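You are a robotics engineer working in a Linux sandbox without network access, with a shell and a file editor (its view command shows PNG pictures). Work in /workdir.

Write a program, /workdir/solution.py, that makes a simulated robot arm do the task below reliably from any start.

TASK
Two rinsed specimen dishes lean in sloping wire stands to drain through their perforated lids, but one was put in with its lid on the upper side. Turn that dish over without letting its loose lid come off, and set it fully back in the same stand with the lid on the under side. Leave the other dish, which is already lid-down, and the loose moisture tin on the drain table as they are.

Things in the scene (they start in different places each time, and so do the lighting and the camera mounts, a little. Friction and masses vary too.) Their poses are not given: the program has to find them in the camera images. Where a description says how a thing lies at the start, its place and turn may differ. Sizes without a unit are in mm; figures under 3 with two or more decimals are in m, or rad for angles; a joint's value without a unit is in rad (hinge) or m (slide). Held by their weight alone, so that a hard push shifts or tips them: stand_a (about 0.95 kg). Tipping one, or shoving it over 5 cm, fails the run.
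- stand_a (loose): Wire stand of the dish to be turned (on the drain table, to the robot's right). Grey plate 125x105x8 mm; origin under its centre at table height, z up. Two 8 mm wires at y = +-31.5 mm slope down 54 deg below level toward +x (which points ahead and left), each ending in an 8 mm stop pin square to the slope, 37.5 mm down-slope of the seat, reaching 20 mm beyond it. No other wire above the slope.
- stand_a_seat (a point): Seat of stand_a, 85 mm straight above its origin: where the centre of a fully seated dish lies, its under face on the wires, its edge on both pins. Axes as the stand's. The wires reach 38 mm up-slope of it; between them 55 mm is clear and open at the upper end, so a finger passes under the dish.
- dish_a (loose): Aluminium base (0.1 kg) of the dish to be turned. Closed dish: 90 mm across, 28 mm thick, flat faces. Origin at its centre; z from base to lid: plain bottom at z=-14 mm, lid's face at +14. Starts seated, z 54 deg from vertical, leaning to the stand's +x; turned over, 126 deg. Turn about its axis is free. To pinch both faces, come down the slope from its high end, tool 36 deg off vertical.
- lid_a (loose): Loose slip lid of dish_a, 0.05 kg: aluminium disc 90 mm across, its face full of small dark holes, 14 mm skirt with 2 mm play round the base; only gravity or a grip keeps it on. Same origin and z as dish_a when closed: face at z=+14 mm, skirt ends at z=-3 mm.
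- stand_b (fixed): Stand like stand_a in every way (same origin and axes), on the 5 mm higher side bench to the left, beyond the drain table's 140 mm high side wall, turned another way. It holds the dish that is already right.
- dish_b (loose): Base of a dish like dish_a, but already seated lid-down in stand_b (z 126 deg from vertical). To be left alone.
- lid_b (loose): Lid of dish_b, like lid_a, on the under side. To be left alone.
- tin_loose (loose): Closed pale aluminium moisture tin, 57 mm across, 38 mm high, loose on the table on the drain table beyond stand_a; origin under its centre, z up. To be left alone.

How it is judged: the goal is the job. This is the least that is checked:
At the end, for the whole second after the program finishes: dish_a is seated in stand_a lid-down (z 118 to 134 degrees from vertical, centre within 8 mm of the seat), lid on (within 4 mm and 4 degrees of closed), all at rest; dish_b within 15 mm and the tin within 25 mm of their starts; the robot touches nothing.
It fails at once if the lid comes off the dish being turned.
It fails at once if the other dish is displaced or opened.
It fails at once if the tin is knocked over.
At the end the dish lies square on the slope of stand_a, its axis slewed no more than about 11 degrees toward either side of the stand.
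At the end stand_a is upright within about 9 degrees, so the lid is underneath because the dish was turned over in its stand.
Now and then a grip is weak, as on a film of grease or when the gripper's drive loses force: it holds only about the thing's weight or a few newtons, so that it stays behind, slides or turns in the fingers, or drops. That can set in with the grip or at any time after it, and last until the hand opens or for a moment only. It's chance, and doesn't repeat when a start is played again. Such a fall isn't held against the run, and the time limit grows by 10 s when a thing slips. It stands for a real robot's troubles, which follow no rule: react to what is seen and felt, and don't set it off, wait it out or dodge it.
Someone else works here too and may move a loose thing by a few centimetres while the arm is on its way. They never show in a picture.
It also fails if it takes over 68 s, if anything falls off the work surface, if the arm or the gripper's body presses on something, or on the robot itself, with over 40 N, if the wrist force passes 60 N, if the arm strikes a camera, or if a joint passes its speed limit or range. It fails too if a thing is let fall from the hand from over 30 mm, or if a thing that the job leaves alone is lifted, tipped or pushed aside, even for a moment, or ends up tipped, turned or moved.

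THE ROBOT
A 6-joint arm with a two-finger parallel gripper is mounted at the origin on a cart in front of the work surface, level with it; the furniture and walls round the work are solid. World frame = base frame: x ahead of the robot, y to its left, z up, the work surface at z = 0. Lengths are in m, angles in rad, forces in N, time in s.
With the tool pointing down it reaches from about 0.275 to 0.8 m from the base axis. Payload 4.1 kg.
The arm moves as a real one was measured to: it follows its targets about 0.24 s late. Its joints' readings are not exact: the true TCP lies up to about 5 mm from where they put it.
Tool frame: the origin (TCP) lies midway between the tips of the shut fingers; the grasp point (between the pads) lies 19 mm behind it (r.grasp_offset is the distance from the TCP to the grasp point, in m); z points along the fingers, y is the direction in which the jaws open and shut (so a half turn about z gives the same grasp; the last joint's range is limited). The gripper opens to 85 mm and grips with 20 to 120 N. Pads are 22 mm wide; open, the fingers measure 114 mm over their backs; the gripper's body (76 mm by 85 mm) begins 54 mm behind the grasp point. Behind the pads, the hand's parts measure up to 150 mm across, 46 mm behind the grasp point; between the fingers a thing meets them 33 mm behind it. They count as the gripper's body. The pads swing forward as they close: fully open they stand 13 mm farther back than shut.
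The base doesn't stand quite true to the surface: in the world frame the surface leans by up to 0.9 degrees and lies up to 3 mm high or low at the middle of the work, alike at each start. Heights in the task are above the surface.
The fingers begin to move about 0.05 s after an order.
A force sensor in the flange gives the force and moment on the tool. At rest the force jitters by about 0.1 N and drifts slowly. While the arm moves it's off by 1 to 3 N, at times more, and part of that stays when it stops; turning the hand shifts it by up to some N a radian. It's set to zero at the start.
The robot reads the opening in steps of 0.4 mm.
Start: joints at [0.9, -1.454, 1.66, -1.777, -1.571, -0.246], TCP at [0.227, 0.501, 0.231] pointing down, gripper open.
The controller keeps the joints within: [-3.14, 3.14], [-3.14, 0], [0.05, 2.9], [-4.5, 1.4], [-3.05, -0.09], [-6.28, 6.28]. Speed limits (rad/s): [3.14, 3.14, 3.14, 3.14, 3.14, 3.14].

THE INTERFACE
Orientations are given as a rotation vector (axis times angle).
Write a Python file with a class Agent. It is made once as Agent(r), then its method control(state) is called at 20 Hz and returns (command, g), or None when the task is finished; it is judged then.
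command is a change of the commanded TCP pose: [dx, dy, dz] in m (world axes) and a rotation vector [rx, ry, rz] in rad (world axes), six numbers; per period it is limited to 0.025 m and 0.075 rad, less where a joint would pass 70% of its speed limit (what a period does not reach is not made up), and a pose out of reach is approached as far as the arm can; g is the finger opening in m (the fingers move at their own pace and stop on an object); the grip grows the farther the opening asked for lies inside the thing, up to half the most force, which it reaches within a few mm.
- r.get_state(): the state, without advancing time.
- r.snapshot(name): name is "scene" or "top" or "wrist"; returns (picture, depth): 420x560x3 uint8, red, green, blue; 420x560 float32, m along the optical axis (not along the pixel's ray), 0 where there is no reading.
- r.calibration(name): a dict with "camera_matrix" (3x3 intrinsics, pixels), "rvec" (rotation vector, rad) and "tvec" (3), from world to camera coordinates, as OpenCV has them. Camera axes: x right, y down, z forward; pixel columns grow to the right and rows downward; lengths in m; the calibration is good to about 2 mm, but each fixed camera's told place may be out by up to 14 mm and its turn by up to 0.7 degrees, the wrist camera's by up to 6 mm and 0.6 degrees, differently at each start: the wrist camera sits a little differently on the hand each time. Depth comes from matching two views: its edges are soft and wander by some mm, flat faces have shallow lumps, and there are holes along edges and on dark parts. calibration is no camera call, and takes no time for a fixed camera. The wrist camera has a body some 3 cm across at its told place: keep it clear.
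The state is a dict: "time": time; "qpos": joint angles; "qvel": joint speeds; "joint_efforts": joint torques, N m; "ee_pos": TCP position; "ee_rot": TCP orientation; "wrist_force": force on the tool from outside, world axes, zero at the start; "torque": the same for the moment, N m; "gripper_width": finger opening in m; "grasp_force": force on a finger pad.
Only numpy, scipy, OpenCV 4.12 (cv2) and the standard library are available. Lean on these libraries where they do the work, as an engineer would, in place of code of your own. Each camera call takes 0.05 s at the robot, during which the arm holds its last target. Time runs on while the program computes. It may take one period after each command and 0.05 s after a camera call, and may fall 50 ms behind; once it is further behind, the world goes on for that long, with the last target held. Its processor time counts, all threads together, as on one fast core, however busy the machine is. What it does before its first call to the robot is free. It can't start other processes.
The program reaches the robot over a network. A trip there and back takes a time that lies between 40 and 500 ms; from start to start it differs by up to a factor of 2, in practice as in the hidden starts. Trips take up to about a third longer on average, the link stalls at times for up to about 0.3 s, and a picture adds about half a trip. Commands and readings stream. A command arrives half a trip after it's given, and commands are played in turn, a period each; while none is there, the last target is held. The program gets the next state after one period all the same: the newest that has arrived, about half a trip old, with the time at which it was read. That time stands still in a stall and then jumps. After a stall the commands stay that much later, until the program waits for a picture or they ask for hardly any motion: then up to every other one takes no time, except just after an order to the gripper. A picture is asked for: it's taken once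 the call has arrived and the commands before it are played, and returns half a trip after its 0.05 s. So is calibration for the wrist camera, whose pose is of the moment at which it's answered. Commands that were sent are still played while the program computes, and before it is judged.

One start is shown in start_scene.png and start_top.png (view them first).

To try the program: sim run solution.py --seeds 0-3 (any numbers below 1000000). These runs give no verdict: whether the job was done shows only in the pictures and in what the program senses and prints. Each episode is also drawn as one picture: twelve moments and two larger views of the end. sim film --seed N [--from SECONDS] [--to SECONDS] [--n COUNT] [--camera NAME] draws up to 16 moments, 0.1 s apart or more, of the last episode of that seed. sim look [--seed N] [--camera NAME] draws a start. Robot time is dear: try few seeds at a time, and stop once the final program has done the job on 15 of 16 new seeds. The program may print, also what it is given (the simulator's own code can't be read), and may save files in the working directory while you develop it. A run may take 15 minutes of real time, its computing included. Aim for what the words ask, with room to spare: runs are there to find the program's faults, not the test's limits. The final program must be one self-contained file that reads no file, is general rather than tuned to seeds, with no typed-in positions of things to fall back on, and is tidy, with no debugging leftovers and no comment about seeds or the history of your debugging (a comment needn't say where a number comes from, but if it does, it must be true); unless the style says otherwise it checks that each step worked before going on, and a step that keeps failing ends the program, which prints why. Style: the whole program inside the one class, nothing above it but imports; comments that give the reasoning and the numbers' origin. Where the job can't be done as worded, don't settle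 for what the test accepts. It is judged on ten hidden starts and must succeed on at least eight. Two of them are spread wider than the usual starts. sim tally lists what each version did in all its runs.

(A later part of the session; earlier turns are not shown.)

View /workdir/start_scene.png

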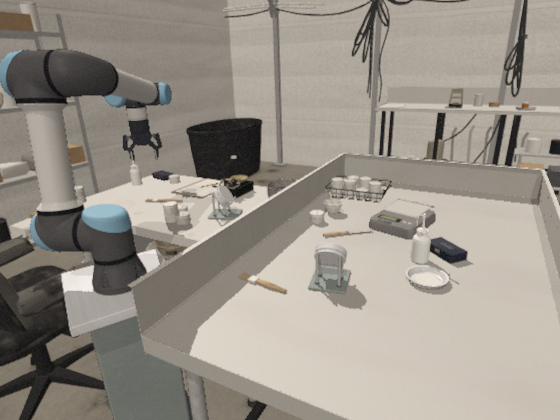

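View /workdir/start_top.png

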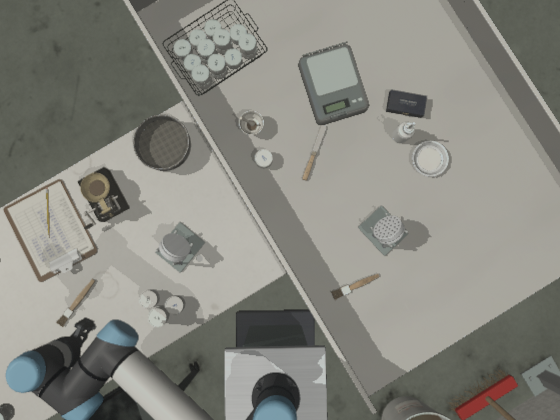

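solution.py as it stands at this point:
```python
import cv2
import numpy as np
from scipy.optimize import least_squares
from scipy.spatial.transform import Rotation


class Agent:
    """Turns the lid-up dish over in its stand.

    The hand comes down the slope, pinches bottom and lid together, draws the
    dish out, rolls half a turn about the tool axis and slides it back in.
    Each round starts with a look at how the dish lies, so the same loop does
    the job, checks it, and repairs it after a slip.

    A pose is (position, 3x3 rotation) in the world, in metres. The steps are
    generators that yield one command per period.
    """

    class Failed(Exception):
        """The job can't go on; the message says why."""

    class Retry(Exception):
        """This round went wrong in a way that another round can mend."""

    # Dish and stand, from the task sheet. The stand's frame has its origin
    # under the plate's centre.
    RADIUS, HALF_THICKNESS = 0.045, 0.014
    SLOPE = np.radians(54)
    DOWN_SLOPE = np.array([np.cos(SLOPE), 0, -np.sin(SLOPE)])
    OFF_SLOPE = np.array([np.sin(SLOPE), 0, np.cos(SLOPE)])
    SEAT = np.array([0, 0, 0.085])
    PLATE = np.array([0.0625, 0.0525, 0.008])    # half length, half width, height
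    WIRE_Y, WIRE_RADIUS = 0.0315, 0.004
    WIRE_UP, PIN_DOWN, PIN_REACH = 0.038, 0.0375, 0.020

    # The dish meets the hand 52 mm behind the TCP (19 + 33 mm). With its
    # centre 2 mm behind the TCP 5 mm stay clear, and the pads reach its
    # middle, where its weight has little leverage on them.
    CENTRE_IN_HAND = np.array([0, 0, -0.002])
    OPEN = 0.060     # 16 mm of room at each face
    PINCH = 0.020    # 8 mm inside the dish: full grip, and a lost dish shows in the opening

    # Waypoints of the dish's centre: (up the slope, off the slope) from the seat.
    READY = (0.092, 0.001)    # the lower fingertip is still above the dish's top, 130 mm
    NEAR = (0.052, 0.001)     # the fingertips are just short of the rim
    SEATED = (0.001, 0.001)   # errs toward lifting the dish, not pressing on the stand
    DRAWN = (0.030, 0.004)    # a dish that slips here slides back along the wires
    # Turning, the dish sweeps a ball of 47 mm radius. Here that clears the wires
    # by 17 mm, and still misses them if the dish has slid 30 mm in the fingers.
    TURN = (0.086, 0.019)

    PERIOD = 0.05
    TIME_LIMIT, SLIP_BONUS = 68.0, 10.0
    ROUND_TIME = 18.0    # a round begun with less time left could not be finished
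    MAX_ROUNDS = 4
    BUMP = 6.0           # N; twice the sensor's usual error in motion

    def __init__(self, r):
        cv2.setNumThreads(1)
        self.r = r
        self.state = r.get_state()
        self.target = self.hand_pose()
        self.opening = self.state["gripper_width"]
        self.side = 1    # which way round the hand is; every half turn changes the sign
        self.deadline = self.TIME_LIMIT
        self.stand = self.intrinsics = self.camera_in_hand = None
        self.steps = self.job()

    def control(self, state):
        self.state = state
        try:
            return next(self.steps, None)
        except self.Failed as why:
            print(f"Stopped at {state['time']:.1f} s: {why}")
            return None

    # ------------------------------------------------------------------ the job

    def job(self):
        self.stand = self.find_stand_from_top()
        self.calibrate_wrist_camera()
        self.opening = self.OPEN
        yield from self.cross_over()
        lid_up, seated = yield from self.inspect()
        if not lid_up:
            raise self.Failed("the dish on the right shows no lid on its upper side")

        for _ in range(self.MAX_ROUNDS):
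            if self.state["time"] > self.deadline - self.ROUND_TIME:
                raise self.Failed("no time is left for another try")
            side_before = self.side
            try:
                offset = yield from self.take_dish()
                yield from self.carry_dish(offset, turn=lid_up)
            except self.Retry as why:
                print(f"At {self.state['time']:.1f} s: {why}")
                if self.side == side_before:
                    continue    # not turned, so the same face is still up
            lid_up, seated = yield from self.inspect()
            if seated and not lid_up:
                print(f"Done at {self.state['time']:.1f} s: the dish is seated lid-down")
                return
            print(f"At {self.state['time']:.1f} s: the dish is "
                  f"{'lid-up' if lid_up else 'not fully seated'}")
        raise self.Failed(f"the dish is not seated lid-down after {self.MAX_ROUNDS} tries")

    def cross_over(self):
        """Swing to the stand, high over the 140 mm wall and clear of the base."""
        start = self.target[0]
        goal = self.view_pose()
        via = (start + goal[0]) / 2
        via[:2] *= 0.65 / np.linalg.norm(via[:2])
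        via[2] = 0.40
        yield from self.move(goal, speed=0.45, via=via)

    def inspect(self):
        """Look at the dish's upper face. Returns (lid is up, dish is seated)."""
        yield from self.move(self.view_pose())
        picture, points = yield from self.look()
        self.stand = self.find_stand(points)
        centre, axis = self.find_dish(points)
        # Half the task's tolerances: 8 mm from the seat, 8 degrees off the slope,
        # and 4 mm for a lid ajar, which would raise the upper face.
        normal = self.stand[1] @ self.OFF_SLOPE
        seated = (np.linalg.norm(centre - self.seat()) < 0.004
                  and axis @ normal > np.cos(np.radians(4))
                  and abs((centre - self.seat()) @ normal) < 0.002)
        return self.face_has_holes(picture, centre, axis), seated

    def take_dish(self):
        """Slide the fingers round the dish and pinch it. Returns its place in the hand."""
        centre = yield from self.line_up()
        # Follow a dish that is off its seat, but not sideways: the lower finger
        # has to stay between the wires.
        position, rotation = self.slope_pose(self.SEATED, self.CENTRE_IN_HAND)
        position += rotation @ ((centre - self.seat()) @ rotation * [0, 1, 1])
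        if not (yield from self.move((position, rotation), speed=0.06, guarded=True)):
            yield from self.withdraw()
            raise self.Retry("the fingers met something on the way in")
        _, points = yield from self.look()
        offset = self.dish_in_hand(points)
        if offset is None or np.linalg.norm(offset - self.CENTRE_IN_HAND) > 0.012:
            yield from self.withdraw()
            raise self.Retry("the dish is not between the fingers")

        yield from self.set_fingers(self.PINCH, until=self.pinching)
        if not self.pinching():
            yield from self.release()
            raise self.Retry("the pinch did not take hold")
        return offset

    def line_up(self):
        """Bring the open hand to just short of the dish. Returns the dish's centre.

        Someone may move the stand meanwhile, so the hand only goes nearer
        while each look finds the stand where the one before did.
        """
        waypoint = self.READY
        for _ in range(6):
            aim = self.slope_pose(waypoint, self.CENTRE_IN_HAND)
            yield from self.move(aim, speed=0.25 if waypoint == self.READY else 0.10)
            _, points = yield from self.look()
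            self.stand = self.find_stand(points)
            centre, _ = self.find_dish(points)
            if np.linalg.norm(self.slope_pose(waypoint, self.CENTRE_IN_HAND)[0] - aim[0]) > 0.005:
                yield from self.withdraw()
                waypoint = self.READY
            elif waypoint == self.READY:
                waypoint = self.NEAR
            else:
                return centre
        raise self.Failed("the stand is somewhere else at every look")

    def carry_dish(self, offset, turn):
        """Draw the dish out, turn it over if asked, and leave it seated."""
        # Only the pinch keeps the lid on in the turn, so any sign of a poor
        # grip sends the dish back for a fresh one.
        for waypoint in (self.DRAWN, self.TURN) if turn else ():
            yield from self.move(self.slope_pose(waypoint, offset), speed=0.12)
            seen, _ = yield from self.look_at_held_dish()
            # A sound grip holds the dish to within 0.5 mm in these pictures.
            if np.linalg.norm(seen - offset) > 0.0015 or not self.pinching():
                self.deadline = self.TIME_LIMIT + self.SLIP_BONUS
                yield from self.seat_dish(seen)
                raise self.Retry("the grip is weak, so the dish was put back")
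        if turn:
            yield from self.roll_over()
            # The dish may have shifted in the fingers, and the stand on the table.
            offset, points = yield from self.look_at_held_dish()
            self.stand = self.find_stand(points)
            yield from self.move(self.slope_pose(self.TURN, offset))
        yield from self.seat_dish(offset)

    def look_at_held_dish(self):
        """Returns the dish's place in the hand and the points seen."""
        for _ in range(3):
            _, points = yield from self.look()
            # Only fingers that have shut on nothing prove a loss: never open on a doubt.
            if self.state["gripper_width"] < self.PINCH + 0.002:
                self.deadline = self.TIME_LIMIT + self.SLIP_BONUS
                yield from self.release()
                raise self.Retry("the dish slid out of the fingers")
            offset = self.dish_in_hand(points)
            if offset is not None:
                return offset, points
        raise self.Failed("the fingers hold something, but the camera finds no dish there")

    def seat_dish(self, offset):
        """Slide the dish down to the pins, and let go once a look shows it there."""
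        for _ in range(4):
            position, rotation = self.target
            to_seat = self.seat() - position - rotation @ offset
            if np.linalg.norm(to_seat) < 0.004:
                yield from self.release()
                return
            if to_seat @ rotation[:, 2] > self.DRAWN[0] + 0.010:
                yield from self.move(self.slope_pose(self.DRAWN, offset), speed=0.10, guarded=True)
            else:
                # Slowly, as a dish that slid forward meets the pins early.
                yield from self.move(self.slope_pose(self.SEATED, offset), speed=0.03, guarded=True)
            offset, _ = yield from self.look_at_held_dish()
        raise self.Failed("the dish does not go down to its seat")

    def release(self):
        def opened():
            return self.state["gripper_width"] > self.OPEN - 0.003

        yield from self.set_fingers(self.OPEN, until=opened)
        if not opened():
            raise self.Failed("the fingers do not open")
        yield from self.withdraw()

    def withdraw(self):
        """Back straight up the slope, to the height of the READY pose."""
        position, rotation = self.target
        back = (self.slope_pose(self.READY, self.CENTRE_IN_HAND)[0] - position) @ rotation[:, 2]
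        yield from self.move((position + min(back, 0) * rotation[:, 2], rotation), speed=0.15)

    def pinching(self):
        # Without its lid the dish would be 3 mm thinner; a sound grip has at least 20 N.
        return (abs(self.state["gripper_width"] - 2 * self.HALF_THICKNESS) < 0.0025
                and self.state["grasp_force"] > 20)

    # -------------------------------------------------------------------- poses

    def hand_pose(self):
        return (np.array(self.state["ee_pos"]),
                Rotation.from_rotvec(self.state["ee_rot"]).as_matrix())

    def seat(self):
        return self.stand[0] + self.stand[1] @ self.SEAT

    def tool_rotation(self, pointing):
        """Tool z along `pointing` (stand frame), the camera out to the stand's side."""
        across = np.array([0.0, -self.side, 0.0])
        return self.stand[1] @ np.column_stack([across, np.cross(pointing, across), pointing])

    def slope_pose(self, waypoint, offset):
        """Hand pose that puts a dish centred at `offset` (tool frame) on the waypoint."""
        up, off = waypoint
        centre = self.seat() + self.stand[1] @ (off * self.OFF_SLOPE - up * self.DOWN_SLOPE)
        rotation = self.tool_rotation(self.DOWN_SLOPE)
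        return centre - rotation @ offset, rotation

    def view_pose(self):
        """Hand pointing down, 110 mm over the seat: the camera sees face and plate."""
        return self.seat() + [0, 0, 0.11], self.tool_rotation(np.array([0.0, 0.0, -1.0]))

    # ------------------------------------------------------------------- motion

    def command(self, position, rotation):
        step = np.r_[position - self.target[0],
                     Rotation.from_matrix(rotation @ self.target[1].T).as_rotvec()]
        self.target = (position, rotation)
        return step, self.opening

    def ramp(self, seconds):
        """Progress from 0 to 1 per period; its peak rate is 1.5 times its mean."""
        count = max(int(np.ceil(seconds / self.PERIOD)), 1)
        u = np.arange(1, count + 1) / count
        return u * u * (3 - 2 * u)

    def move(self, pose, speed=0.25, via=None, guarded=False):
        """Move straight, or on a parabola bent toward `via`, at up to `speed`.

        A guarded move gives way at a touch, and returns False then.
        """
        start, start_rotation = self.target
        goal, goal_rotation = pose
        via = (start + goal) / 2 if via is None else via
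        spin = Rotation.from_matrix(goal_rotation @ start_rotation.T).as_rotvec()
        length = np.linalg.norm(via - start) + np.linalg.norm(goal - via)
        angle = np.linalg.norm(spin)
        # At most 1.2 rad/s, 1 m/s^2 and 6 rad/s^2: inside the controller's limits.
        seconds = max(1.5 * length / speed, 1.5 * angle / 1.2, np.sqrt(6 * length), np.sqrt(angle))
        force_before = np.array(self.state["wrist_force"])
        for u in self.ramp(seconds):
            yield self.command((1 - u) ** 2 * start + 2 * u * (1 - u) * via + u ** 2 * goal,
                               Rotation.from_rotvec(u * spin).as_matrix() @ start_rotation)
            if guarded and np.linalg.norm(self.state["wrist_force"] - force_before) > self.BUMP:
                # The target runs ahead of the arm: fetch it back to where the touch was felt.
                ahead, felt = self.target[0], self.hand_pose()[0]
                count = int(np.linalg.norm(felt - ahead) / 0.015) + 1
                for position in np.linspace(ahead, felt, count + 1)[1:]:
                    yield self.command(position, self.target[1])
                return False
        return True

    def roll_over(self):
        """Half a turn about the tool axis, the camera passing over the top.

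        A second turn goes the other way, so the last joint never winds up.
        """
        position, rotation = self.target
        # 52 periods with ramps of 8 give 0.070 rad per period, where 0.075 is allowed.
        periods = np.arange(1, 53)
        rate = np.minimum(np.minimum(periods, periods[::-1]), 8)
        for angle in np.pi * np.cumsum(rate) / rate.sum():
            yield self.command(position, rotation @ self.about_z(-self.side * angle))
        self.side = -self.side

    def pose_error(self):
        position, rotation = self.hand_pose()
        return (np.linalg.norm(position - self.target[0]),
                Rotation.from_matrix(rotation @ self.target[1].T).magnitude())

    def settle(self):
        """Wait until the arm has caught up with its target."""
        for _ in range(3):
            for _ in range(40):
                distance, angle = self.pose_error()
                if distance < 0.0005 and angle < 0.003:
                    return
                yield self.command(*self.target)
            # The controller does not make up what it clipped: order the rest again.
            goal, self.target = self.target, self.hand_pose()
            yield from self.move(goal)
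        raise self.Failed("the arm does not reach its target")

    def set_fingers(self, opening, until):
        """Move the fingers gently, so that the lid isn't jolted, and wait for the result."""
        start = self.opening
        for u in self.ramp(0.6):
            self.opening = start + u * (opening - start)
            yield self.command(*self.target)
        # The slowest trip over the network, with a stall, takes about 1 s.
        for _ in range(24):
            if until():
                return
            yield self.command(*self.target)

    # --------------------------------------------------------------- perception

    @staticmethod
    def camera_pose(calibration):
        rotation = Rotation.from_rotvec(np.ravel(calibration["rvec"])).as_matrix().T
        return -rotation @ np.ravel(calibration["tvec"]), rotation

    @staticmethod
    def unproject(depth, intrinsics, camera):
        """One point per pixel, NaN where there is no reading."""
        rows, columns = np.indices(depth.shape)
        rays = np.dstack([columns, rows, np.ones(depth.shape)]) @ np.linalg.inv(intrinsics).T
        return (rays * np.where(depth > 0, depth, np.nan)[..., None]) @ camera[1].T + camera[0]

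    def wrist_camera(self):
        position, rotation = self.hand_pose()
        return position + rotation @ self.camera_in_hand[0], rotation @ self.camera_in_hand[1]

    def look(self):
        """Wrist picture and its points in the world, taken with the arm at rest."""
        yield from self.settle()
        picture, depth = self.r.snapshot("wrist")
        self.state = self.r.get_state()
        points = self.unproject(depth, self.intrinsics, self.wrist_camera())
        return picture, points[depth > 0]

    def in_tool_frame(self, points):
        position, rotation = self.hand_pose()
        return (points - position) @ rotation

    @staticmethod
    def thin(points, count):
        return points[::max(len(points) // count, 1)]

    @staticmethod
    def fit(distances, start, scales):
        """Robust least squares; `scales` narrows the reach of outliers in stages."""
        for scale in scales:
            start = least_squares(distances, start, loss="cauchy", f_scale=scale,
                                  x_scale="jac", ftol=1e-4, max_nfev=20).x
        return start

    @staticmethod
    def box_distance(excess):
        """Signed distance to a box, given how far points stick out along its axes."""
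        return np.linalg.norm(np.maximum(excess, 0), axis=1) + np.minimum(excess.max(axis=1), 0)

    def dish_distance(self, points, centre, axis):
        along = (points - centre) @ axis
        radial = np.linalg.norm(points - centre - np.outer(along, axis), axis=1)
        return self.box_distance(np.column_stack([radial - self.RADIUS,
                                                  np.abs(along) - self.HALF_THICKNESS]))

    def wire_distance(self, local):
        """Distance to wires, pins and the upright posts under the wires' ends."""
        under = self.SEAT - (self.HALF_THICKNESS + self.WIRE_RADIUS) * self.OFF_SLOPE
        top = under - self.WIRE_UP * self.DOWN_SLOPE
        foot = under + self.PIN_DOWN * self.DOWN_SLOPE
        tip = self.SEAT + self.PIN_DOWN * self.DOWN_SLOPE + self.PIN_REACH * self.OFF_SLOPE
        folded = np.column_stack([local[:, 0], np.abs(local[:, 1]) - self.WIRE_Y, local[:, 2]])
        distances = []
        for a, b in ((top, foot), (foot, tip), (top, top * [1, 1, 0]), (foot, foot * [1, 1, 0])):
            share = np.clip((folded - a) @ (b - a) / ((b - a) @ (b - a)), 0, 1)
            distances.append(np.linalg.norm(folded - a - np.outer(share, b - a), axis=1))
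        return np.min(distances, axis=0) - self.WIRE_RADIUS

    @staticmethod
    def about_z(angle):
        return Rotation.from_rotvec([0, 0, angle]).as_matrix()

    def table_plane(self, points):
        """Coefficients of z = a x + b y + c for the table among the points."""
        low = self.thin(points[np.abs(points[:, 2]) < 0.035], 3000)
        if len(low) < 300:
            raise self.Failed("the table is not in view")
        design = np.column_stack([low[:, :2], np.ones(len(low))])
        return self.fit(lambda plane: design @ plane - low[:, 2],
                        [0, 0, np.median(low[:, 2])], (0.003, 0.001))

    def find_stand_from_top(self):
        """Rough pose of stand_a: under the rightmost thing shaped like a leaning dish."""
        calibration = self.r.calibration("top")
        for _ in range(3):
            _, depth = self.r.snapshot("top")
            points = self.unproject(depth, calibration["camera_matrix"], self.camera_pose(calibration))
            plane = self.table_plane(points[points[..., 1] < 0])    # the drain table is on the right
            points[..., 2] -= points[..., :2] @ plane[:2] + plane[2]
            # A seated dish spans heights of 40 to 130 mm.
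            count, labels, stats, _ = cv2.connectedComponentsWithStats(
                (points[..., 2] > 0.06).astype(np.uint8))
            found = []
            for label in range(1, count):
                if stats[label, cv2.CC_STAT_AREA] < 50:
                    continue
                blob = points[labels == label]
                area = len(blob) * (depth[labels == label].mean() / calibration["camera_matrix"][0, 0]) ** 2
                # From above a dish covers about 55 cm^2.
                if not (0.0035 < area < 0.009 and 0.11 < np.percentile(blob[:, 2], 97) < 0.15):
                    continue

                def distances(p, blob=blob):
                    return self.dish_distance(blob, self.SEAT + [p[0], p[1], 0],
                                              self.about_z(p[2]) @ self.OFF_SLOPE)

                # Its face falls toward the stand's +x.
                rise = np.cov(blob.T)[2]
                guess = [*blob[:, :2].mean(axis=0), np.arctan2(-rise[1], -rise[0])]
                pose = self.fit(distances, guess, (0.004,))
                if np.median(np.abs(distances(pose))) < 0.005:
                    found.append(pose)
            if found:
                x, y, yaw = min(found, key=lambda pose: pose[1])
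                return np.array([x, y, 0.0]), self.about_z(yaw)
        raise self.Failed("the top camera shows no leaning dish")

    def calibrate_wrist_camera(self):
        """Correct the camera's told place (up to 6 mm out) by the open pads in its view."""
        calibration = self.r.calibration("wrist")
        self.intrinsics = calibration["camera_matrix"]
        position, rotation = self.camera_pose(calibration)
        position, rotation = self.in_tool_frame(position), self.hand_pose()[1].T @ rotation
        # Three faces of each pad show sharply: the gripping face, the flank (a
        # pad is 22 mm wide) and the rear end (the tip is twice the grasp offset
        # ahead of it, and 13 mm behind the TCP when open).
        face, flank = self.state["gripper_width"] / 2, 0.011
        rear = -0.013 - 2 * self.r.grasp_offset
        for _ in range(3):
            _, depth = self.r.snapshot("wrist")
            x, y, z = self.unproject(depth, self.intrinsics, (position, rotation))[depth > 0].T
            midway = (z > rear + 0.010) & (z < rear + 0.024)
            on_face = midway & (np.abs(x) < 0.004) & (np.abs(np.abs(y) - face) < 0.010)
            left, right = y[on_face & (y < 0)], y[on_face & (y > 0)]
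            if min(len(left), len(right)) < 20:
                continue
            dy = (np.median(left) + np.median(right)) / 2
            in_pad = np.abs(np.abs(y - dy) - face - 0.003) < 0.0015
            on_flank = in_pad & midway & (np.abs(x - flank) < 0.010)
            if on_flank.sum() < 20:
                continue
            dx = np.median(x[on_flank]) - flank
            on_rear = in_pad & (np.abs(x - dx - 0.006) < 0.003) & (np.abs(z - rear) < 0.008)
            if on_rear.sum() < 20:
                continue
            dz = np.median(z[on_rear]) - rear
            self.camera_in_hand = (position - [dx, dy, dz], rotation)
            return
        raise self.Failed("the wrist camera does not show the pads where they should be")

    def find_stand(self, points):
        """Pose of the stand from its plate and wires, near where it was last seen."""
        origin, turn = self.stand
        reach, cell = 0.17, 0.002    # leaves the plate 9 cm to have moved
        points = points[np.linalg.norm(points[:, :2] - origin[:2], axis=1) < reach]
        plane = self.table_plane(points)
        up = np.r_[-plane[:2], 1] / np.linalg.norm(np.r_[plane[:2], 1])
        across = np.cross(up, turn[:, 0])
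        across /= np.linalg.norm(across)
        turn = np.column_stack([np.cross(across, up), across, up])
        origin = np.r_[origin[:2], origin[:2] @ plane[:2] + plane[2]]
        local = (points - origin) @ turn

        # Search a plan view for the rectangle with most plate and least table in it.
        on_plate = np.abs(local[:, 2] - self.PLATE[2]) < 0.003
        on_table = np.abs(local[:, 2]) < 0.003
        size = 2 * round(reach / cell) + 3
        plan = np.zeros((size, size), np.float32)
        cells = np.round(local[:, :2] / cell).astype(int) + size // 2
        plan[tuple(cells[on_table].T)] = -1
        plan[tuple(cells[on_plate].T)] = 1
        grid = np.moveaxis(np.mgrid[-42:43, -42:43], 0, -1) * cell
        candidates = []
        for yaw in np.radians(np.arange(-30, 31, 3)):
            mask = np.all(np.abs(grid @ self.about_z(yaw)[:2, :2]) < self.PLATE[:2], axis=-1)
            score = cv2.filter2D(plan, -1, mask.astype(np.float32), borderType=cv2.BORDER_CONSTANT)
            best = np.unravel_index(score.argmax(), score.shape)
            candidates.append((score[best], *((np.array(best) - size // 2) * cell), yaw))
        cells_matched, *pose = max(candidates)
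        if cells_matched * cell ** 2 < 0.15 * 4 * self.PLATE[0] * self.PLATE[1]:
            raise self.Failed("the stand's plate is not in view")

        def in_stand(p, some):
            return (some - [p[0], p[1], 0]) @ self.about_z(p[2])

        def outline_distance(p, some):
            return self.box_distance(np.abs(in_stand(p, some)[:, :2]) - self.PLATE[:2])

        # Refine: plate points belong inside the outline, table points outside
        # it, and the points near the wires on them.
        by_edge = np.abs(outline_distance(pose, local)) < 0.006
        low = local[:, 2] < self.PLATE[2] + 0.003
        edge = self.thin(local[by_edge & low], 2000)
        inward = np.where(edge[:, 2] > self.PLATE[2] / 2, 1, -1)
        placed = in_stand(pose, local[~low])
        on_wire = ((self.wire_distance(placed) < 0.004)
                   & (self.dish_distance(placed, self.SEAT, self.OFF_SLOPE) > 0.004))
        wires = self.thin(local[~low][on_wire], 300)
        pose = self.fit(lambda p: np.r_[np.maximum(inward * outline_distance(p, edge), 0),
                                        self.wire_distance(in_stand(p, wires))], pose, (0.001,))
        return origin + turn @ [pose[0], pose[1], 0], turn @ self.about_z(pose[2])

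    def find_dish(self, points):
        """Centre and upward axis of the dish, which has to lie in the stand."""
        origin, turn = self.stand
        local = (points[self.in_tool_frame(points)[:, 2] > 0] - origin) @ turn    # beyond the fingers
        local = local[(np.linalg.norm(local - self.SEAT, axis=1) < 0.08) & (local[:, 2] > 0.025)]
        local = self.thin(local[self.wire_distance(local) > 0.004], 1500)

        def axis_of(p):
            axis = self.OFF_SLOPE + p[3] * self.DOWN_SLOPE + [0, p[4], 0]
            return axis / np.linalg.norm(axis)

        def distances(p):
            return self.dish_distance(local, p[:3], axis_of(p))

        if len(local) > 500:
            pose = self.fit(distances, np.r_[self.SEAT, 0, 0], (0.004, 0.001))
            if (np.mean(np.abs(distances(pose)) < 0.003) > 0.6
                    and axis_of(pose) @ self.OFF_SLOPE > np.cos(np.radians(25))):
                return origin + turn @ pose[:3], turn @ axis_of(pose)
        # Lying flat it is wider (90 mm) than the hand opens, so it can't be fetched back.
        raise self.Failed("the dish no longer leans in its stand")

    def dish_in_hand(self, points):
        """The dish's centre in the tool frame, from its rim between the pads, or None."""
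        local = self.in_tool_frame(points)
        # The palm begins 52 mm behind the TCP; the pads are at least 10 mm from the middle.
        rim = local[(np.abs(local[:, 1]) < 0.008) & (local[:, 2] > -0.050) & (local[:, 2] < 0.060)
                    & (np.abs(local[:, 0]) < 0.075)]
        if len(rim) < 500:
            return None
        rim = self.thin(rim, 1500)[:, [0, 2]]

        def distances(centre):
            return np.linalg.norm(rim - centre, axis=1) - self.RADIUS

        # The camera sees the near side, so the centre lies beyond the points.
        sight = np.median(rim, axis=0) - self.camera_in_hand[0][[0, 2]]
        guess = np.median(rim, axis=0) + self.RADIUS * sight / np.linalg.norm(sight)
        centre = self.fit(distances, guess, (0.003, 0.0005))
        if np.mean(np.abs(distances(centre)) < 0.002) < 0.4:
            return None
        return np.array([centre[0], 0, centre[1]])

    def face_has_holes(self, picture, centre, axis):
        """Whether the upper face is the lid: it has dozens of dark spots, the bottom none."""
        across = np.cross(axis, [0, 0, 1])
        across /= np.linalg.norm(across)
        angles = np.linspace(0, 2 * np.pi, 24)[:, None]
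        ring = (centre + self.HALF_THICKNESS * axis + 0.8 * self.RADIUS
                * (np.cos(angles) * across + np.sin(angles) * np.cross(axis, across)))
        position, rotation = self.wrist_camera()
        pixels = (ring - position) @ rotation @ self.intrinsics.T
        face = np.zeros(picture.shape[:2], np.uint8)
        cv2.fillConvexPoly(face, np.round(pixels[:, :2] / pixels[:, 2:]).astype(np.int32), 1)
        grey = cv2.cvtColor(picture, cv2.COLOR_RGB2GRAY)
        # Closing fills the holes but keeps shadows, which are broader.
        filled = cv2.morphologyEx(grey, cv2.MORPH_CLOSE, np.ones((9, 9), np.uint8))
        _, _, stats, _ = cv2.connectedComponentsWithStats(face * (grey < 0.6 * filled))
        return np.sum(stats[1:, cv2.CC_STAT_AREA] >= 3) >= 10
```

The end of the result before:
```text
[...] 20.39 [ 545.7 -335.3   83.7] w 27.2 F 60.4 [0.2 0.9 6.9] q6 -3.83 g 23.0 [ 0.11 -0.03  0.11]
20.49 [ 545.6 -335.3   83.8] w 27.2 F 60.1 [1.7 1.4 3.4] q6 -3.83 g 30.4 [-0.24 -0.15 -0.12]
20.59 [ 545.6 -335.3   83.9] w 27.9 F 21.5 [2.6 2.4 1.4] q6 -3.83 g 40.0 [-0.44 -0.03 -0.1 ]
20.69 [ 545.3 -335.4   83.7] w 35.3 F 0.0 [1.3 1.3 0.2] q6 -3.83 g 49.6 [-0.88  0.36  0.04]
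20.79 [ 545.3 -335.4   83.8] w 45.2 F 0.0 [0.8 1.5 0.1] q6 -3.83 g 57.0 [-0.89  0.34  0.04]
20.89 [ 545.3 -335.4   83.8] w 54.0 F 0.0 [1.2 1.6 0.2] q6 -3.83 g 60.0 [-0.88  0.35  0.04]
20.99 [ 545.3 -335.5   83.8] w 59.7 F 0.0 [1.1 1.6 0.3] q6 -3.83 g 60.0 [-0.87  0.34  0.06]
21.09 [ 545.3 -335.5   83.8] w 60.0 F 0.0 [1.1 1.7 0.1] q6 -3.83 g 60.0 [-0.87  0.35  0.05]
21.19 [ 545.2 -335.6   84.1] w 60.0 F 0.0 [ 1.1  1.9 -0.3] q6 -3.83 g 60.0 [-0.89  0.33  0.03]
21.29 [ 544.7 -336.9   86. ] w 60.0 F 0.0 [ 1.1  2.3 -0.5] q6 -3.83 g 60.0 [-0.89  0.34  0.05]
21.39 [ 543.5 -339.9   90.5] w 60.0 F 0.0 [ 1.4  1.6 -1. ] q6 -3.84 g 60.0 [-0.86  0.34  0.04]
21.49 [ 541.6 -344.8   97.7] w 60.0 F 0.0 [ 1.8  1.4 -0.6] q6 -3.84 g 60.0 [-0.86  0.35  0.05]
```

```bash
cd /workdir; python - <<'E'
s=open('solution.py').read()
def rep(a,b):
    global s
    assert s.count(a)==1,a
    s=s.replace(a,b)
def between(a,b,new):
    global s
    i=s.index(a);j=s.index(b,i);s=s[:i]+new+s[j:]
between("    def seat_dish","    def release",'''    def seat_dish(self, offset):
        """Slide the dish down to the pins, and let go once a look shows it there."""
        def to_seat():
            position, rotation = self.target
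            return (self.seat() - position) @ rotation - offset

        for _ in range(4):
            if to_seat()[2] > self.DRAWN[0] + 0.010:
                yield from self.move(self.slope_pose(self.DRAWN, offset), speed=0.10, guarded=True)
            else:
                # Slowly, as a dish that has slid forward meets the pins early.
                yield from self.move(self.slope_pose(self.SEATED, offset), speed=0.03, guarded=True)
            offset, _ = yield from self.look_at_held_dish()
            if np.linalg.norm(to_seat()) < 0.005:
                yield from self.release()
                return
        raise self.Failed("the dish does not go down to its seat")

''')
rep("    SEATED = (0.001, 0.001)   # errs toward lifting the dish, not pressing on the stand","    SEATED = (0.002, 0.001)   # room for the camera's error, so the stand isn't pressed")
rep('''            for _ in range(40):
                distance, angle = self.pose_error()
                if distance < 0.0005 and angle < 0.003:
                    return
''','''            for waited in range(40):
                distance, angle = self.pose_error()
                if distance < 0.0005 and angle < 0.003:
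                    return
                # A touch holds the arm back by about 1 mm per 10 N: don't push on.
                at_rest = waited >= 10 and np.abs(self.state["qvel"]).max() < 0.015
                if at_rest and distance < 0.003 and angle < 0.015:
                    return
''')
open('solution.py','w').write(s)
E
sed -n 1,330p solution.py; sim run solution.py --seeds 100-107
```

```text
import cv2
import numpy as np
from scipy.optimize import least_squares
from scipy.spatial.transform import Rotation


class Agent:
    """Turns the lid-up dish over in its stand.

    The hand comes down the slope, pinches bottom and lid together, draws the
    dish out, rolls half a turn about the tool axis and slides it back in.
    Each round starts with a look at how the dish lies, so the same loop does
    the job, checks it, and repairs it after a slip.

    A pose is (position, 3x3 rotation) in the world, in metres. The steps are
    generators that yield one command per period.
    """

    class Failed(Exception):
        """The job can't go on; the message says why."""

    class Retry(Exception):
        """This round went wrong in a way that another round can mend."""

    # Dish and stand, from the task sheet. The stand's frame has its origin
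    # under the plate's centre.
    RADIUS, HALF_THICKNESS = 0.045, 0.014
    SLOPE = np.radians(54)
    DOWN_SLOPE = np.array([np.cos(SLOPE), 0, -np.sin(SLOPE)])
    OFF_SLOPE = np.array([np.sin(SLOPE), 0, np.cos(SLOPE)])
    SEAT = np.array([0, 0, 0.085])
    PLATE = np.array([0.0625, 0.0525, 0.008])    # half length, half width, height
    WIRE_Y, WIRE_RADIUS = 0.0315, 0.004
    WIRE_UP, PIN_DOWN, PIN_REACH = 0.038, 0.0375, 0.020

    # The dish meets the hand 52 mm behind the TCP (19 + 33 mm). With its
    # centre 2 mm behind the TCP 5 mm stay clear, and the pads reach its
    # middle, where its weight has little leverage on them.
    CENTRE_IN_HAND = np.array([0, 0, -0.002])
    OPEN = 0.060     # 16 mm of room at each face
    PINCH = 0.020    # 8 mm inside the dish: full grip, and a lost dish shows in the opening

    # Waypoints of the dish's centre: (up the slope, off the slope) from the seat.
    READY = (0.092, 0.001)    # the lower fingertip is still above the dish's top, 130 mm
    NEAR = (0.052, 0.001)     # the fingertips are just short of the rim
    SEATED = (0.002, 0.001)   # room for the camera's error, so the stand isn't pressed
    DRAWN = (0.030, 0.004)    # a dish that slips here slides back along the wires
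    # Turning, the dish sweeps a ball of 47 mm radius. Here that clears the wires
    # by 17 mm, and still misses them if the dish has slid 30 mm in the fingers.
    TURN = (0.086, 0.019)

    PERIOD = 0.05
    TIME_LIMIT, SLIP_BONUS = 68.0, 10.0
    ROUND_TIME = 18.0    # a round begun with less time left could not be finished
    MAX_ROUNDS = 4
    BUMP = 6.0           # N; twice the sensor's usual error in motion

    def __init__(self, r):
        cv2.setNumThreads(1)
        self.r = r
        self.state = r.get_state()
        self.target = self.hand_pose()
        self.opening = self.state["gripper_width"]
        self.side = 1    # which way round the hand is; every half turn changes the sign
        self.deadline = self.TIME_LIMIT
        self.stand = self.intrinsics = self.camera_in_hand = None
        self.steps = self.job()

    def control(self, state):
        self.state = state
        try:
            return next(self.steps, None)
        except self.Failed as why:
            print(f"Stopped at {state['time']:.1f} s: {why}")
            return None

    # ------------------------------------------------------------------ the job

    def job(self):
        self.stand = self.find_stand_from_top()
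        self.calibrate_wrist_camera()
        self.opening = self.OPEN
        yield from self.cross_over()
        lid_up, seated = yield from self.inspect()
        if not lid_up:
            raise self.Failed("the dish on the right shows no lid on its upper side")

        for _ in range(self.MAX_ROUNDS):
            if self.state["time"] > self.deadline - self.ROUND_TIME:
                raise self.Failed("no time is left for another try")
            side_before = self.side
            try:
                offset = yield from self.take_dish()
                yield from self.carry_dish(offset, turn=lid_up)
            except self.Retry as why:
                print(f"At {self.state['time']:.1f} s: {why}")
                if self.side == side_before:
                    continue    # not turned, so the same face is still up
            lid_up, seated = yield from self.inspect()
            if seated and not lid_up:
                print(f"Done at {self.state['time']:.1f} s: the dish is seated lid-down")
                return
            print(f"At {self.state['time']:.1f} s: the dish is "
                  f"{'lid-up' if lid_up else 'not fully seated'}")
        raise self.Failed(f"the dish is not seated lid-down after {self.MAX_ROUNDS} tries")

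    def cross_over(self):
        """Swing to the stand, high over the 140 mm wall and clear of the base."""
        start = self.target[0]
        goal = self.view_pose()
        via = (start + goal[0]) / 2
        via[:2] *= 0.65 / np.linalg.norm(via[:2])
        via[2] = 0.40
        yield from self.move(goal, speed=0.45, via=via)

    def inspect(self):
        """Look at the dish's upper face. Returns (lid is up, dish is seated)."""
        yield from self.move(self.view_pose())
        picture, points = yield from self.look()
        self.stand = self.find_stand(points)
        centre, axis = self.find_dish(points)
        # Half the task's tolerances: 8 mm from the seat, 8 degrees off the slope,
        # and 4 mm for a lid ajar, which would raise the upper face.
        normal = self.stand[1] @ self.OFF_SLOPE
        seated = (np.linalg.norm(centre - self.seat()) < 0.004
                  and axis @ normal > np.cos(np.radians(4))
                  and abs((centre - self.seat()) @ normal) < 0.002)
        return self.face_has_holes(picture, centre, axis), seated

    def take_dish(self):
        """Slide the fingers round the dish and pinch it. Returns its place in the hand."""
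        centre = yield from self.line_up()
        # Follow a dish that is off its seat, but not sideways: the lower finger
        # has to stay between the wires.
        position, rotation = self.slope_pose(self.SEATED, self.CENTRE_IN_HAND)
        position += rotation @ ((centre - self.seat()) @ rotation * [0, 1, 1])
        if not (yield from self.move((position, rotation), speed=0.06, guarded=True)):
            yield from self.withdraw()
            raise self.Retry("the fingers met something on the way in")
        _, points = yield from self.look()
        offset = self.dish_in_hand(points)
        if offset is None or np.linalg.norm(offset - self.CENTRE_IN_HAND) > 0.012:
            yield from self.withdraw()
            raise self.Retry("the dish is not between the fingers")

        yield from self.set_fingers(self.PINCH, until=self.pinching)
        if not self.pinching():
            yield from self.release()
            raise self.Retry("the pinch did not take hold")
        return offset

    def line_up(self):
        """Bring the open hand to just short of the dish. Returns the dish's centre.

        Someone may move the stand meanwhile, so the hand only goes nearer
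        while each look finds the stand where the one before did.
        """
        waypoint = self.READY
        for _ in range(6):
            aim = self.slope_pose(waypoint, self.CENTRE_IN_HAND)
            yield from self.move(aim, speed=0.25 if waypoint == self.READY else 0.10)
            _, points = yield from self.look()
            self.stand = self.find_stand(points)
            centre, _ = self.find_dish(points)
            if np.linalg.norm(self.slope_pose(waypoint, self.CENTRE_IN_HAND)[0] - aim[0]) > 0.005:
                yield from self.withdraw()
                waypoint = self.READY
            elif waypoint == self.READY:
                waypoint = self.NEAR
            else:
                return centre
        raise self.Failed("the stand is somewhere else at every look")

    def carry_dish(self, offset, turn):
        """Draw the dish out, turn it over if asked, and leave it seated."""
        # Only the pinch keeps the lid on in the turn, so any sign of a poor
        # grip sends the dish back for a fresh one.
        for waypoint in (self.DRAWN, self.TURN) if turn else ():
            yield from self.move(self.slope_pose(waypoint, offset), speed=0.12)
            seen, _ = yield from self.look_at_held_dish()
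            # A sound grip holds the dish to within 0.5 mm in these pictures.
            if np.linalg.norm(seen - offset) > 0.0015 or not self.pinching():
                self.deadline = self.TIME_LIMIT + self.SLIP_BONUS
                yield from self.seat_dish(seen)
                raise self.Retry("the grip is weak, so the dish was put back")
        if turn:
            yield from self.roll_over()
            # The dish may have shifted in the fingers, and the stand on the table.
            offset, points = yield from self.look_at_held_dish()
            self.stand = self.find_stand(points)
            yield from self.move(self.slope_pose(self.TURN, offset))
        yield from self.seat_dish(offset)

    def look_at_held_dish(self):
        """Returns the dish's place in the hand and the points seen."""
        for _ in range(3):
            _, points = yield from self.look()
            # Only fingers that have shut on nothing prove a loss: never open on a doubt.
            if self.state["gripper_width"] < self.PINCH + 0.002:
                self.deadline = self.TIME_LIMIT + self.SLIP_BONUS
                yield from self.release()
                raise self.Retry("the dish slid out of the fingers")
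            offset = self.dish_in_hand(points)
            if offset is not None:
                return offset, points
        raise self.Failed("the fingers hold something, but the camera finds no dish there")

    def seat_dish(self, offset):
        """Slide the dish down to the pins, and let go once a look shows it there."""
        def to_seat():
            position, rotation = self.target
            return (self.seat() - position) @ rotation - offset

        for _ in range(4):
            if to_seat()[2] > self.DRAWN[0] + 0.010:
                yield from self.move(self.slope_pose(self.DRAWN, offset), speed=0.10, guarded=True)
            else:
                # Slowly, as a dish that has slid forward meets the pins early.
                yield from self.move(self.slope_pose(self.SEATED, offset), speed=0.03, guarded=True)
            offset, _ = yield from self.look_at_held_dish()
            if np.linalg.norm(to_seat()) < 0.005:
                yield from self.release()
                return
        raise self.Failed("the dish does not go down to its seat")

    def release(self):
        def opened():
            return self.state["gripper_width"] > self.OPEN - 0.003

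        yield from self.set_fingers(self.OPEN, until=opened)
        if not opened():
            raise self.Failed("the fingers do not open")
        yield from self.withdraw()

    def withdraw(self):
        """Back straight up the slope, to the height of the READY pose."""
        position, rotation = self.target
        back = (self.slope_pose(self.READY, self.CENTRE_IN_HAND)[0] - position) @ rotation[:, 2]
        yield from self.move((position + min(back, 0) * rotation[:, 2], rotation), speed=0.15)

    def pinching(self):
        # Without its lid the dish would be 3 mm thinner; a sound grip has at least 20 N.
        return (abs(self.state["gripper_width"] - 2 * self.HALF_THICKNESS) < 0.0025
                and self.state["grasp_force"] > 20)

    # -------------------------------------------------------------------- poses

    def hand_pose(self):
        return (np.array(self.state["ee_pos"]),
                Rotation.from_rotvec(self.state["ee_rot"]).as_matrix())

    def seat(self):
        return self.stand[0] + self.stand[1] @ self.SEAT

    def tool_rotation(self, pointing):
        """Tool z along `pointing` (stand frame), the camera out to the stand's side."""
        across = np.array([0.0, -self.side, 0.0])
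        return self.stand[1] @ np.column_stack([across, np.cross(pointing, across), pointing])

    def slope_pose(self, waypoint, offset):
        """Hand pose that puts a dish centred at `offset` (tool frame) on the waypoint."""
        up, off = waypoint
        centre = self.seat() + self.stand[1] @ (off * self.OFF_SLOPE - up * self.DOWN_SLOPE)
        rotation = self.tool_rotation(self.DOWN_SLOPE)
        return centre - rotation @ offset, rotation

    def view_pose(self):
        """Hand pointing down, 110 mm over the seat: the camera sees face and plate."""
        return self.seat() + [0, 0, 0.11], self.tool_rotation(np.array([0.0, 0.0, -1.0]))

    # ------------------------------------------------------------------- motion

    def command(self, position, rotation):
        step = np.r_[position - self.target[0],
                     Rotation.from_matrix(rotation @ self.target[1].T).as_rotvec()]
        self.target = (position, rotation)
        return step, self.opening

    def ramp(self, seconds):
        """Progress from 0 to 1 per period; its peak rate is 1.5 times its mean."""
        count = max(int(np.ceil(seconds / self.PERIOD)), 1)
        u = np.arange(1, count + 1) / count
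        return u * u * (3 - 2 * u)

    def move(self, pose, speed=0.25, via=None, guarded=False):
        """Move straight, or on a parabola bent toward `via`, at up to `speed`.

        A guarded move gives way at a touch, and returns False then.
        """
        start, start_rotation = self.target
        goal, goal_rotation = pose
        via = (start + goal) / 2 if via is None else via
        spin = Rotation.from_matrix(goal_rotation @ start_rotation.T).as_rotvec()
        length = np.linalg.norm(via - start) + np.linalg.norm(goal - via)
        angle = np.linalg.norm(spin)
        # At most 1.2 rad/s, 1 m/s^2 and 6 rad/s^2: inside the controller's limits.
        seconds = max(1.5 * length / speed, 1.5 * angle / 1.2, np.sqrt(6 * length), np.sqrt(angle))
        force_before = np.array(self.state["wrist_force"])
        for u in self.ramp(seconds):
            yield self.command((1 - u) ** 2 * start + 2 * u * (1 - u) * via + u ** 2 * goal,
                               Rotation.from_rotvec(u * spin).as_matrix() @ start_rotation)
            if guarded and np.linalg.norm(self.state["wrist_force"] - force_before) > self.BUMP:
                # The target runs ahead of the arm: fetch it back to where the touch was felt.
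                ahead, felt = self.target[0], self.hand_pose()[0]
                count = int(np.linalg.norm(felt - ahead) / 0.015) + 1
                for position in np.linspace(ahead, felt, count + 1)[1:]:
                    yield self.command(position, self.target[1])
                return False
        return True

    def roll_over(self):
        """Half a turn about the tool axis, the camera passing over the top.

        A second turn goes the other way, so the last joint never winds up.
        """
        position, rotation = self.target
        # 52 periods with ramps of 8 give 0.070 rad per period, where 0.075 is allowed.
        periods = np.arange(1, 53)
        rate = np.minimum(np.minimum(periods, periods[::-1]), 8)
        for angle in np.pi * np.cumsum(rate) / rate.sum():
            yield self.command(position, rotation @ self.about_z(-self.side * angle))
        self.side = -self.side

    def pose_error(self):
        position, rotation = self.hand_pose()
        return (np.linalg.norm(position - self.target[0]),
                Rotation.from_matrix(rotation @ self.target[1].T).magnitude())

    def settle(self):
        """Wait until the arm has caught up with its target."""
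seed 100: ran (24.26 s, 0.47 s of it while the program computed)
  peaks (forces smoothed over 0.04 s; joint_speed as a share of its limit): {'wrist_N': 3.48, 'joint_speed': 0.44}
  printed:
    Done at 22.8 s: the dish is seated lid-down
seed 101: ran (24.36 s, 0.44 s of it while the program computed)
  peaks (forces smoothed over 0.04 s; joint_speed as a share of its limit): {'wrist_N': 2.39, 'joint_speed': 0.44}
  printed:
    Done at 22.9 s: the dish is seated lid-down
seed 102: ran (24.05 s, 0.48 s of it while the program computed)
  peaks (forces smoothed over 0.04 s; joint_speed as a share of its limit): {'wrist_N': 3.41, 'joint_speed': 0.44}
  printed:
    Done at 22.6 s: the dish is seated lid-down
seed 103: ran (23.56 s, 0.44 s of it while the program computed)
  peaks (forces smoothed over 0.04 s; joint_speed as a share of its limit): {'wrist_N': 2.24, 'joint_speed': 0.44}
  printed:
    Done at 22.1 s: the dish is seated lid-down
seed 104: ran (24.12 s, 0.54 s of it while the program computed)
  peaks (forces smoothed over 0.04 s; joint_speed as a share of its limit): {'wrist_N': 3.88, 'joint_speed': 0.44}
  printed:
    Done at 22.7 s: the dish is seated lid-down
seed 105: ran (24.49 s, 0.48 s of it while the program computed)
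  peaks (forces smoothed over 0.04 s; joint_speed as a share of its limit): {'wrist_N': 3.22, 'joint_speed': 0.44}
  printed:
    Done at 23.0 s: the dish is seated lid-down
seed 106: ran (24.45 s, 0.47 s of it while the program computed)
  peaks (forces smoothed over 0.04 s; joint_speed as a share of its limit): {'wrist_N': 2.98, 'joint_speed': 0.44}
  printed:
    Done at 23.0 s: the dish is seated lid-down
seed 107: ran (24.2 s, 0.47 s of it while the program computed)
  peaks (forces smoothed over 0.04 s; joint_speed as a share of its limit): {'wrist_N': 2.87, 'joint_speed': 0.44}
  printed:
    Done at 22.8 s: the dish is seated lid-down
seed 100 drawn, picture: /workdir/pics/film_28_100.png
seed 101 drawn, picture: /workdir/pics/film_28_101.png
seed 102 drawn, picture: /workdir/pics/film_28_102.png
seed 103 drawn, picture: /workdir/pics/film_28_103.png
seed 104 drawn, picture: /workdir/pics/film_28_104.png
seed 105 drawn, picture: /workdir/pics/film_28_105.png
seed 106 drawn, picture: /workdir/pics/film_28_106.png
seed 107 drawn, picture: /workdir/pics/film_28_107.png
8 run
```

```bash
cd /workdir; sim run solution.py --seeds 108-115 | grep -v drawn; sim tally; python - <<'E'
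import cv2,glob,numpy as np
T=[]
for s in range(100,116):
    im=cv2.imread(sorted(glob.glob(f'pics/film_*_{s}.png'))[-1]);a=im[675:]
    t=np.hstack([a[110:330,200:420],cv2.resize(a[80:380,680:1080],(293,220))]);cv2.putText(t,str(s),(3,18),0,.6,(0,0,255),2);T.append(t)
cv2.imwrite('pics/ends.png',np.vstack([np.hstack(T[i:i+4]) for i in range(0,16,4)]))
E
```

View /workdir/pics/ends.png

```text
seed 108: ran (24.03 s, 0.47 s of it while the program computed)
  peaks (forces smoothed over 0.04 s; joint_speed as a share of its limit): {'wrist_N': 4.44, 'joint_speed': 0.44}
  printed:
    Done at 22.6 s: the dish is seated lid-down
seed 109: ran (24.12 s, 0.45 s of it while the program computed)
  peaks (forces smoothed over 0.04 s; joint_speed as a share of its limit): {'wrist_N': 3.33, 'joint_speed': 0.44}
  printed:
    Done at 22.7 s: the dish is seated lid-down
seed 110: ran (24.91 s, 0.49 s of it while the program computed)
  peaks (forces smoothed over 0.04 s; joint_speed as a share of its limit): {'wrist_N': 3.18, 'joint_speed': 0.44}
  printed:
    Done at 23.5 s: the dish is seated lid-down
seed 111: ran (24.9 s, 0.46 s of it while the program computed)
  peaks (forces smoothed over 0.04 s; joint_speed as a share of its limit): {'wrist_N': 3.39, 'joint_speed': 0.44}
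  printed:
    Done at 23.5 s: the dish is seated lid-down
seed 112: ran (23.97 s, 0.48 s of it while the program computed)
  peaks (forces smoothed over 0.04 s; joint_speed as a share of its limit): {'wrist_N': 3.96, 'joint_speed': 0.44}
  printed:
    Done at 22.6 s: the dish is seated lid-down
seed 113: ran (24.12 s, 0.43 s of it while the program computed)
  peaks (forces smoothed over 0.04 s; joint_speed as a share of its limit): {'wrist_N': 2.09, 'joint_speed': 0.44}
  printed:
    Done at 22.7 s: the dish is seated lid-down
seed 114: ran (24.42 s, 0.46 s of it while the program computed)
  peaks (forces smoothed over 0.04 s; joint_speed as a share of its limit): {'wrist_N': 2.74, 'joint_speed': 0.44}
  printed:
    Done at 23.0 s: the dish is seated lid-down
seed 115: ran (24.2 s, 0.45 s of it while the program computed)
  peaks (forces smoothed over 0.04 s; joint_speed as a share of its limit): {'wrist_N': 2.91, 'joint_speed': 0.44}
  printed:
    Done at 22.8 s: the dish is seated lid-down
8 run
version 1, dev/grab.py: 3 runs, on seeds 0-2; peak wrist force 0 N, highest fall 0 mm, largest shift of a thing to be left alone 0 mm
version 2, dev/views.py: 2 runs, on seeds 1-2; peak wrist force 1 N, highest fall 0 mm, largest shift of a thing to be left alone 0 mm
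version 3, dev/wrapped.py: 10 runs, on seeds 0-9; peak wrist force 4 N, highest fall 0 mm, largest shift of a thing to be left alone 0 mm
version 4, dev/wrapped.py: 1 runs, on seeds 10; peak wrist force 4 N, highest fall 0 mm, largest shift of a thing to be left alone 0 mm
version 5, dev/wrapped.py: 1 runs, on seeds 11; peak wrist force 3 N, highest fall 84 mm, largest shift of a thing to be left alone 0 mm
version 6, dev/wrapped.py: 1 runs, on seeds 12; peak wrist force 4 N, highest fall 0 mm, largest shift of a thing to be left alone 0 mm
version 7, dev/wrapped.py: 1 runs, on seeds 13; peak wrist force 9 N, highest fall 1 mm, largest shift of a thing to be left alone 0 mm
version 8, dev/wrapped.py: 1 runs, on seeds 14; peak wrist force 22 N, highest fall 0 mm, largest shift of a thing to be left alone 0 mm
version 9, solution.py as it stands: 16 runs, on seeds 100-115; peak wrist force 4 N, highest fall 1 mm, largest shift of a thing to be left alone 0 mm
```

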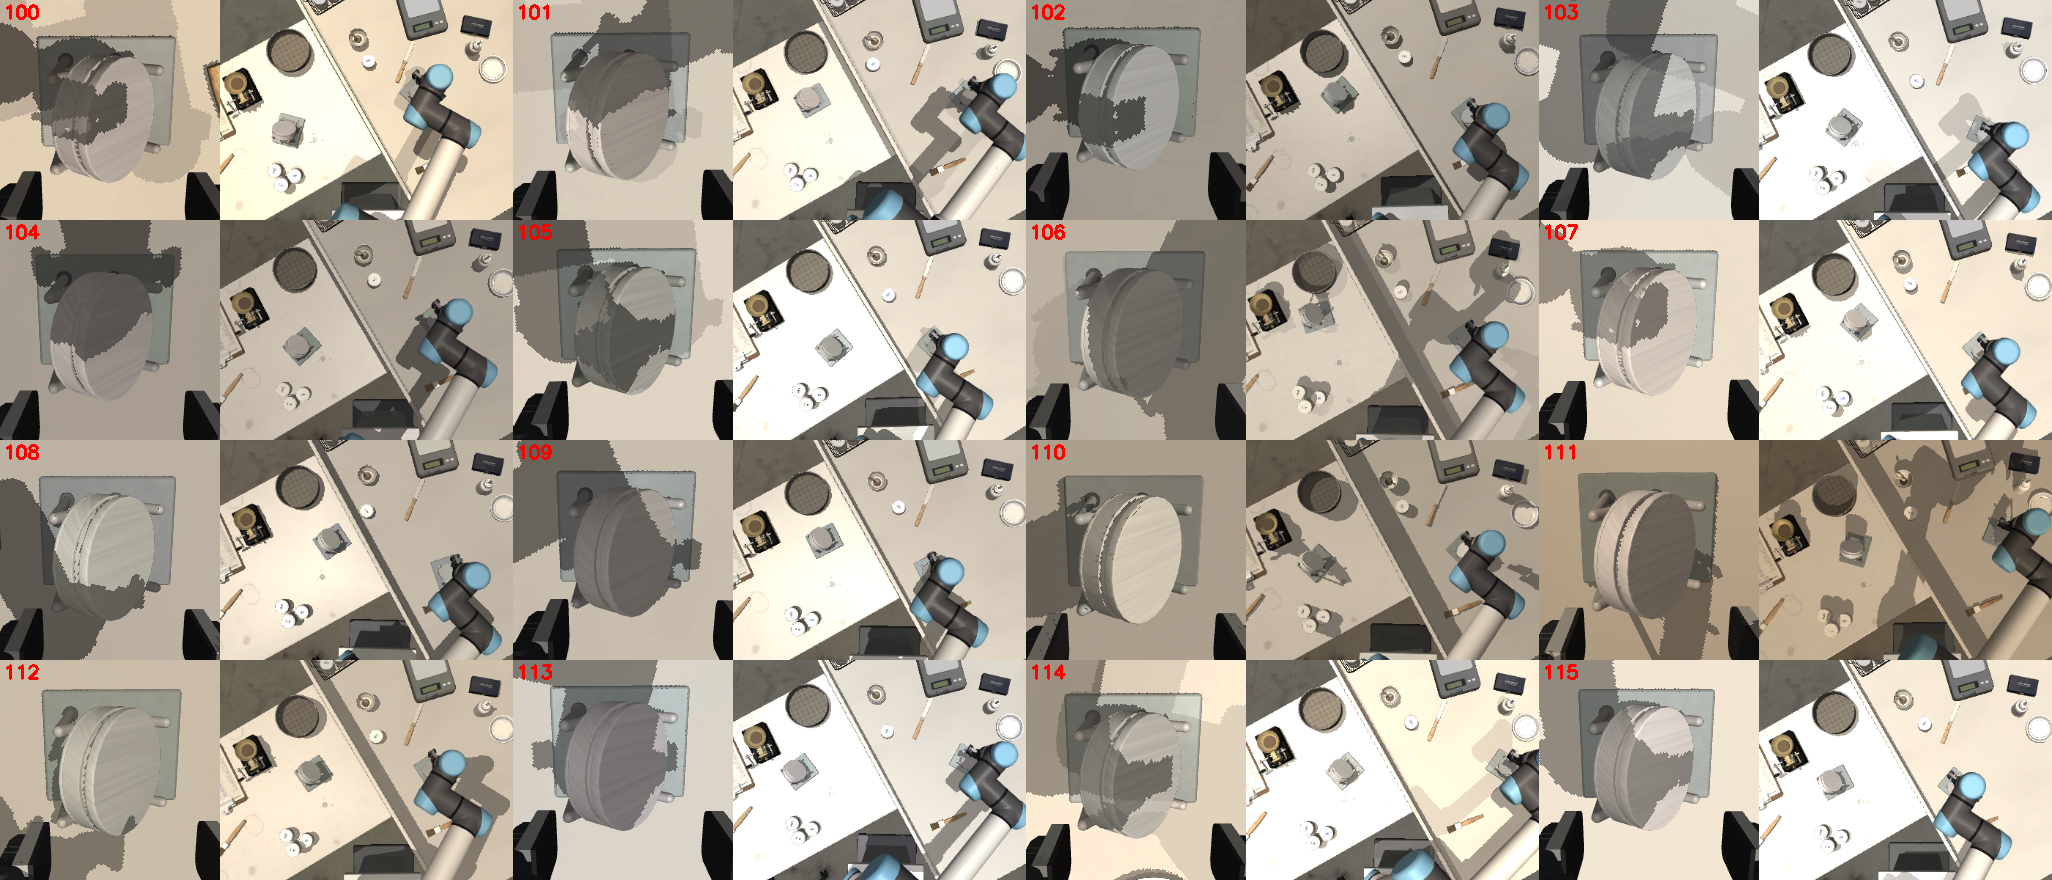

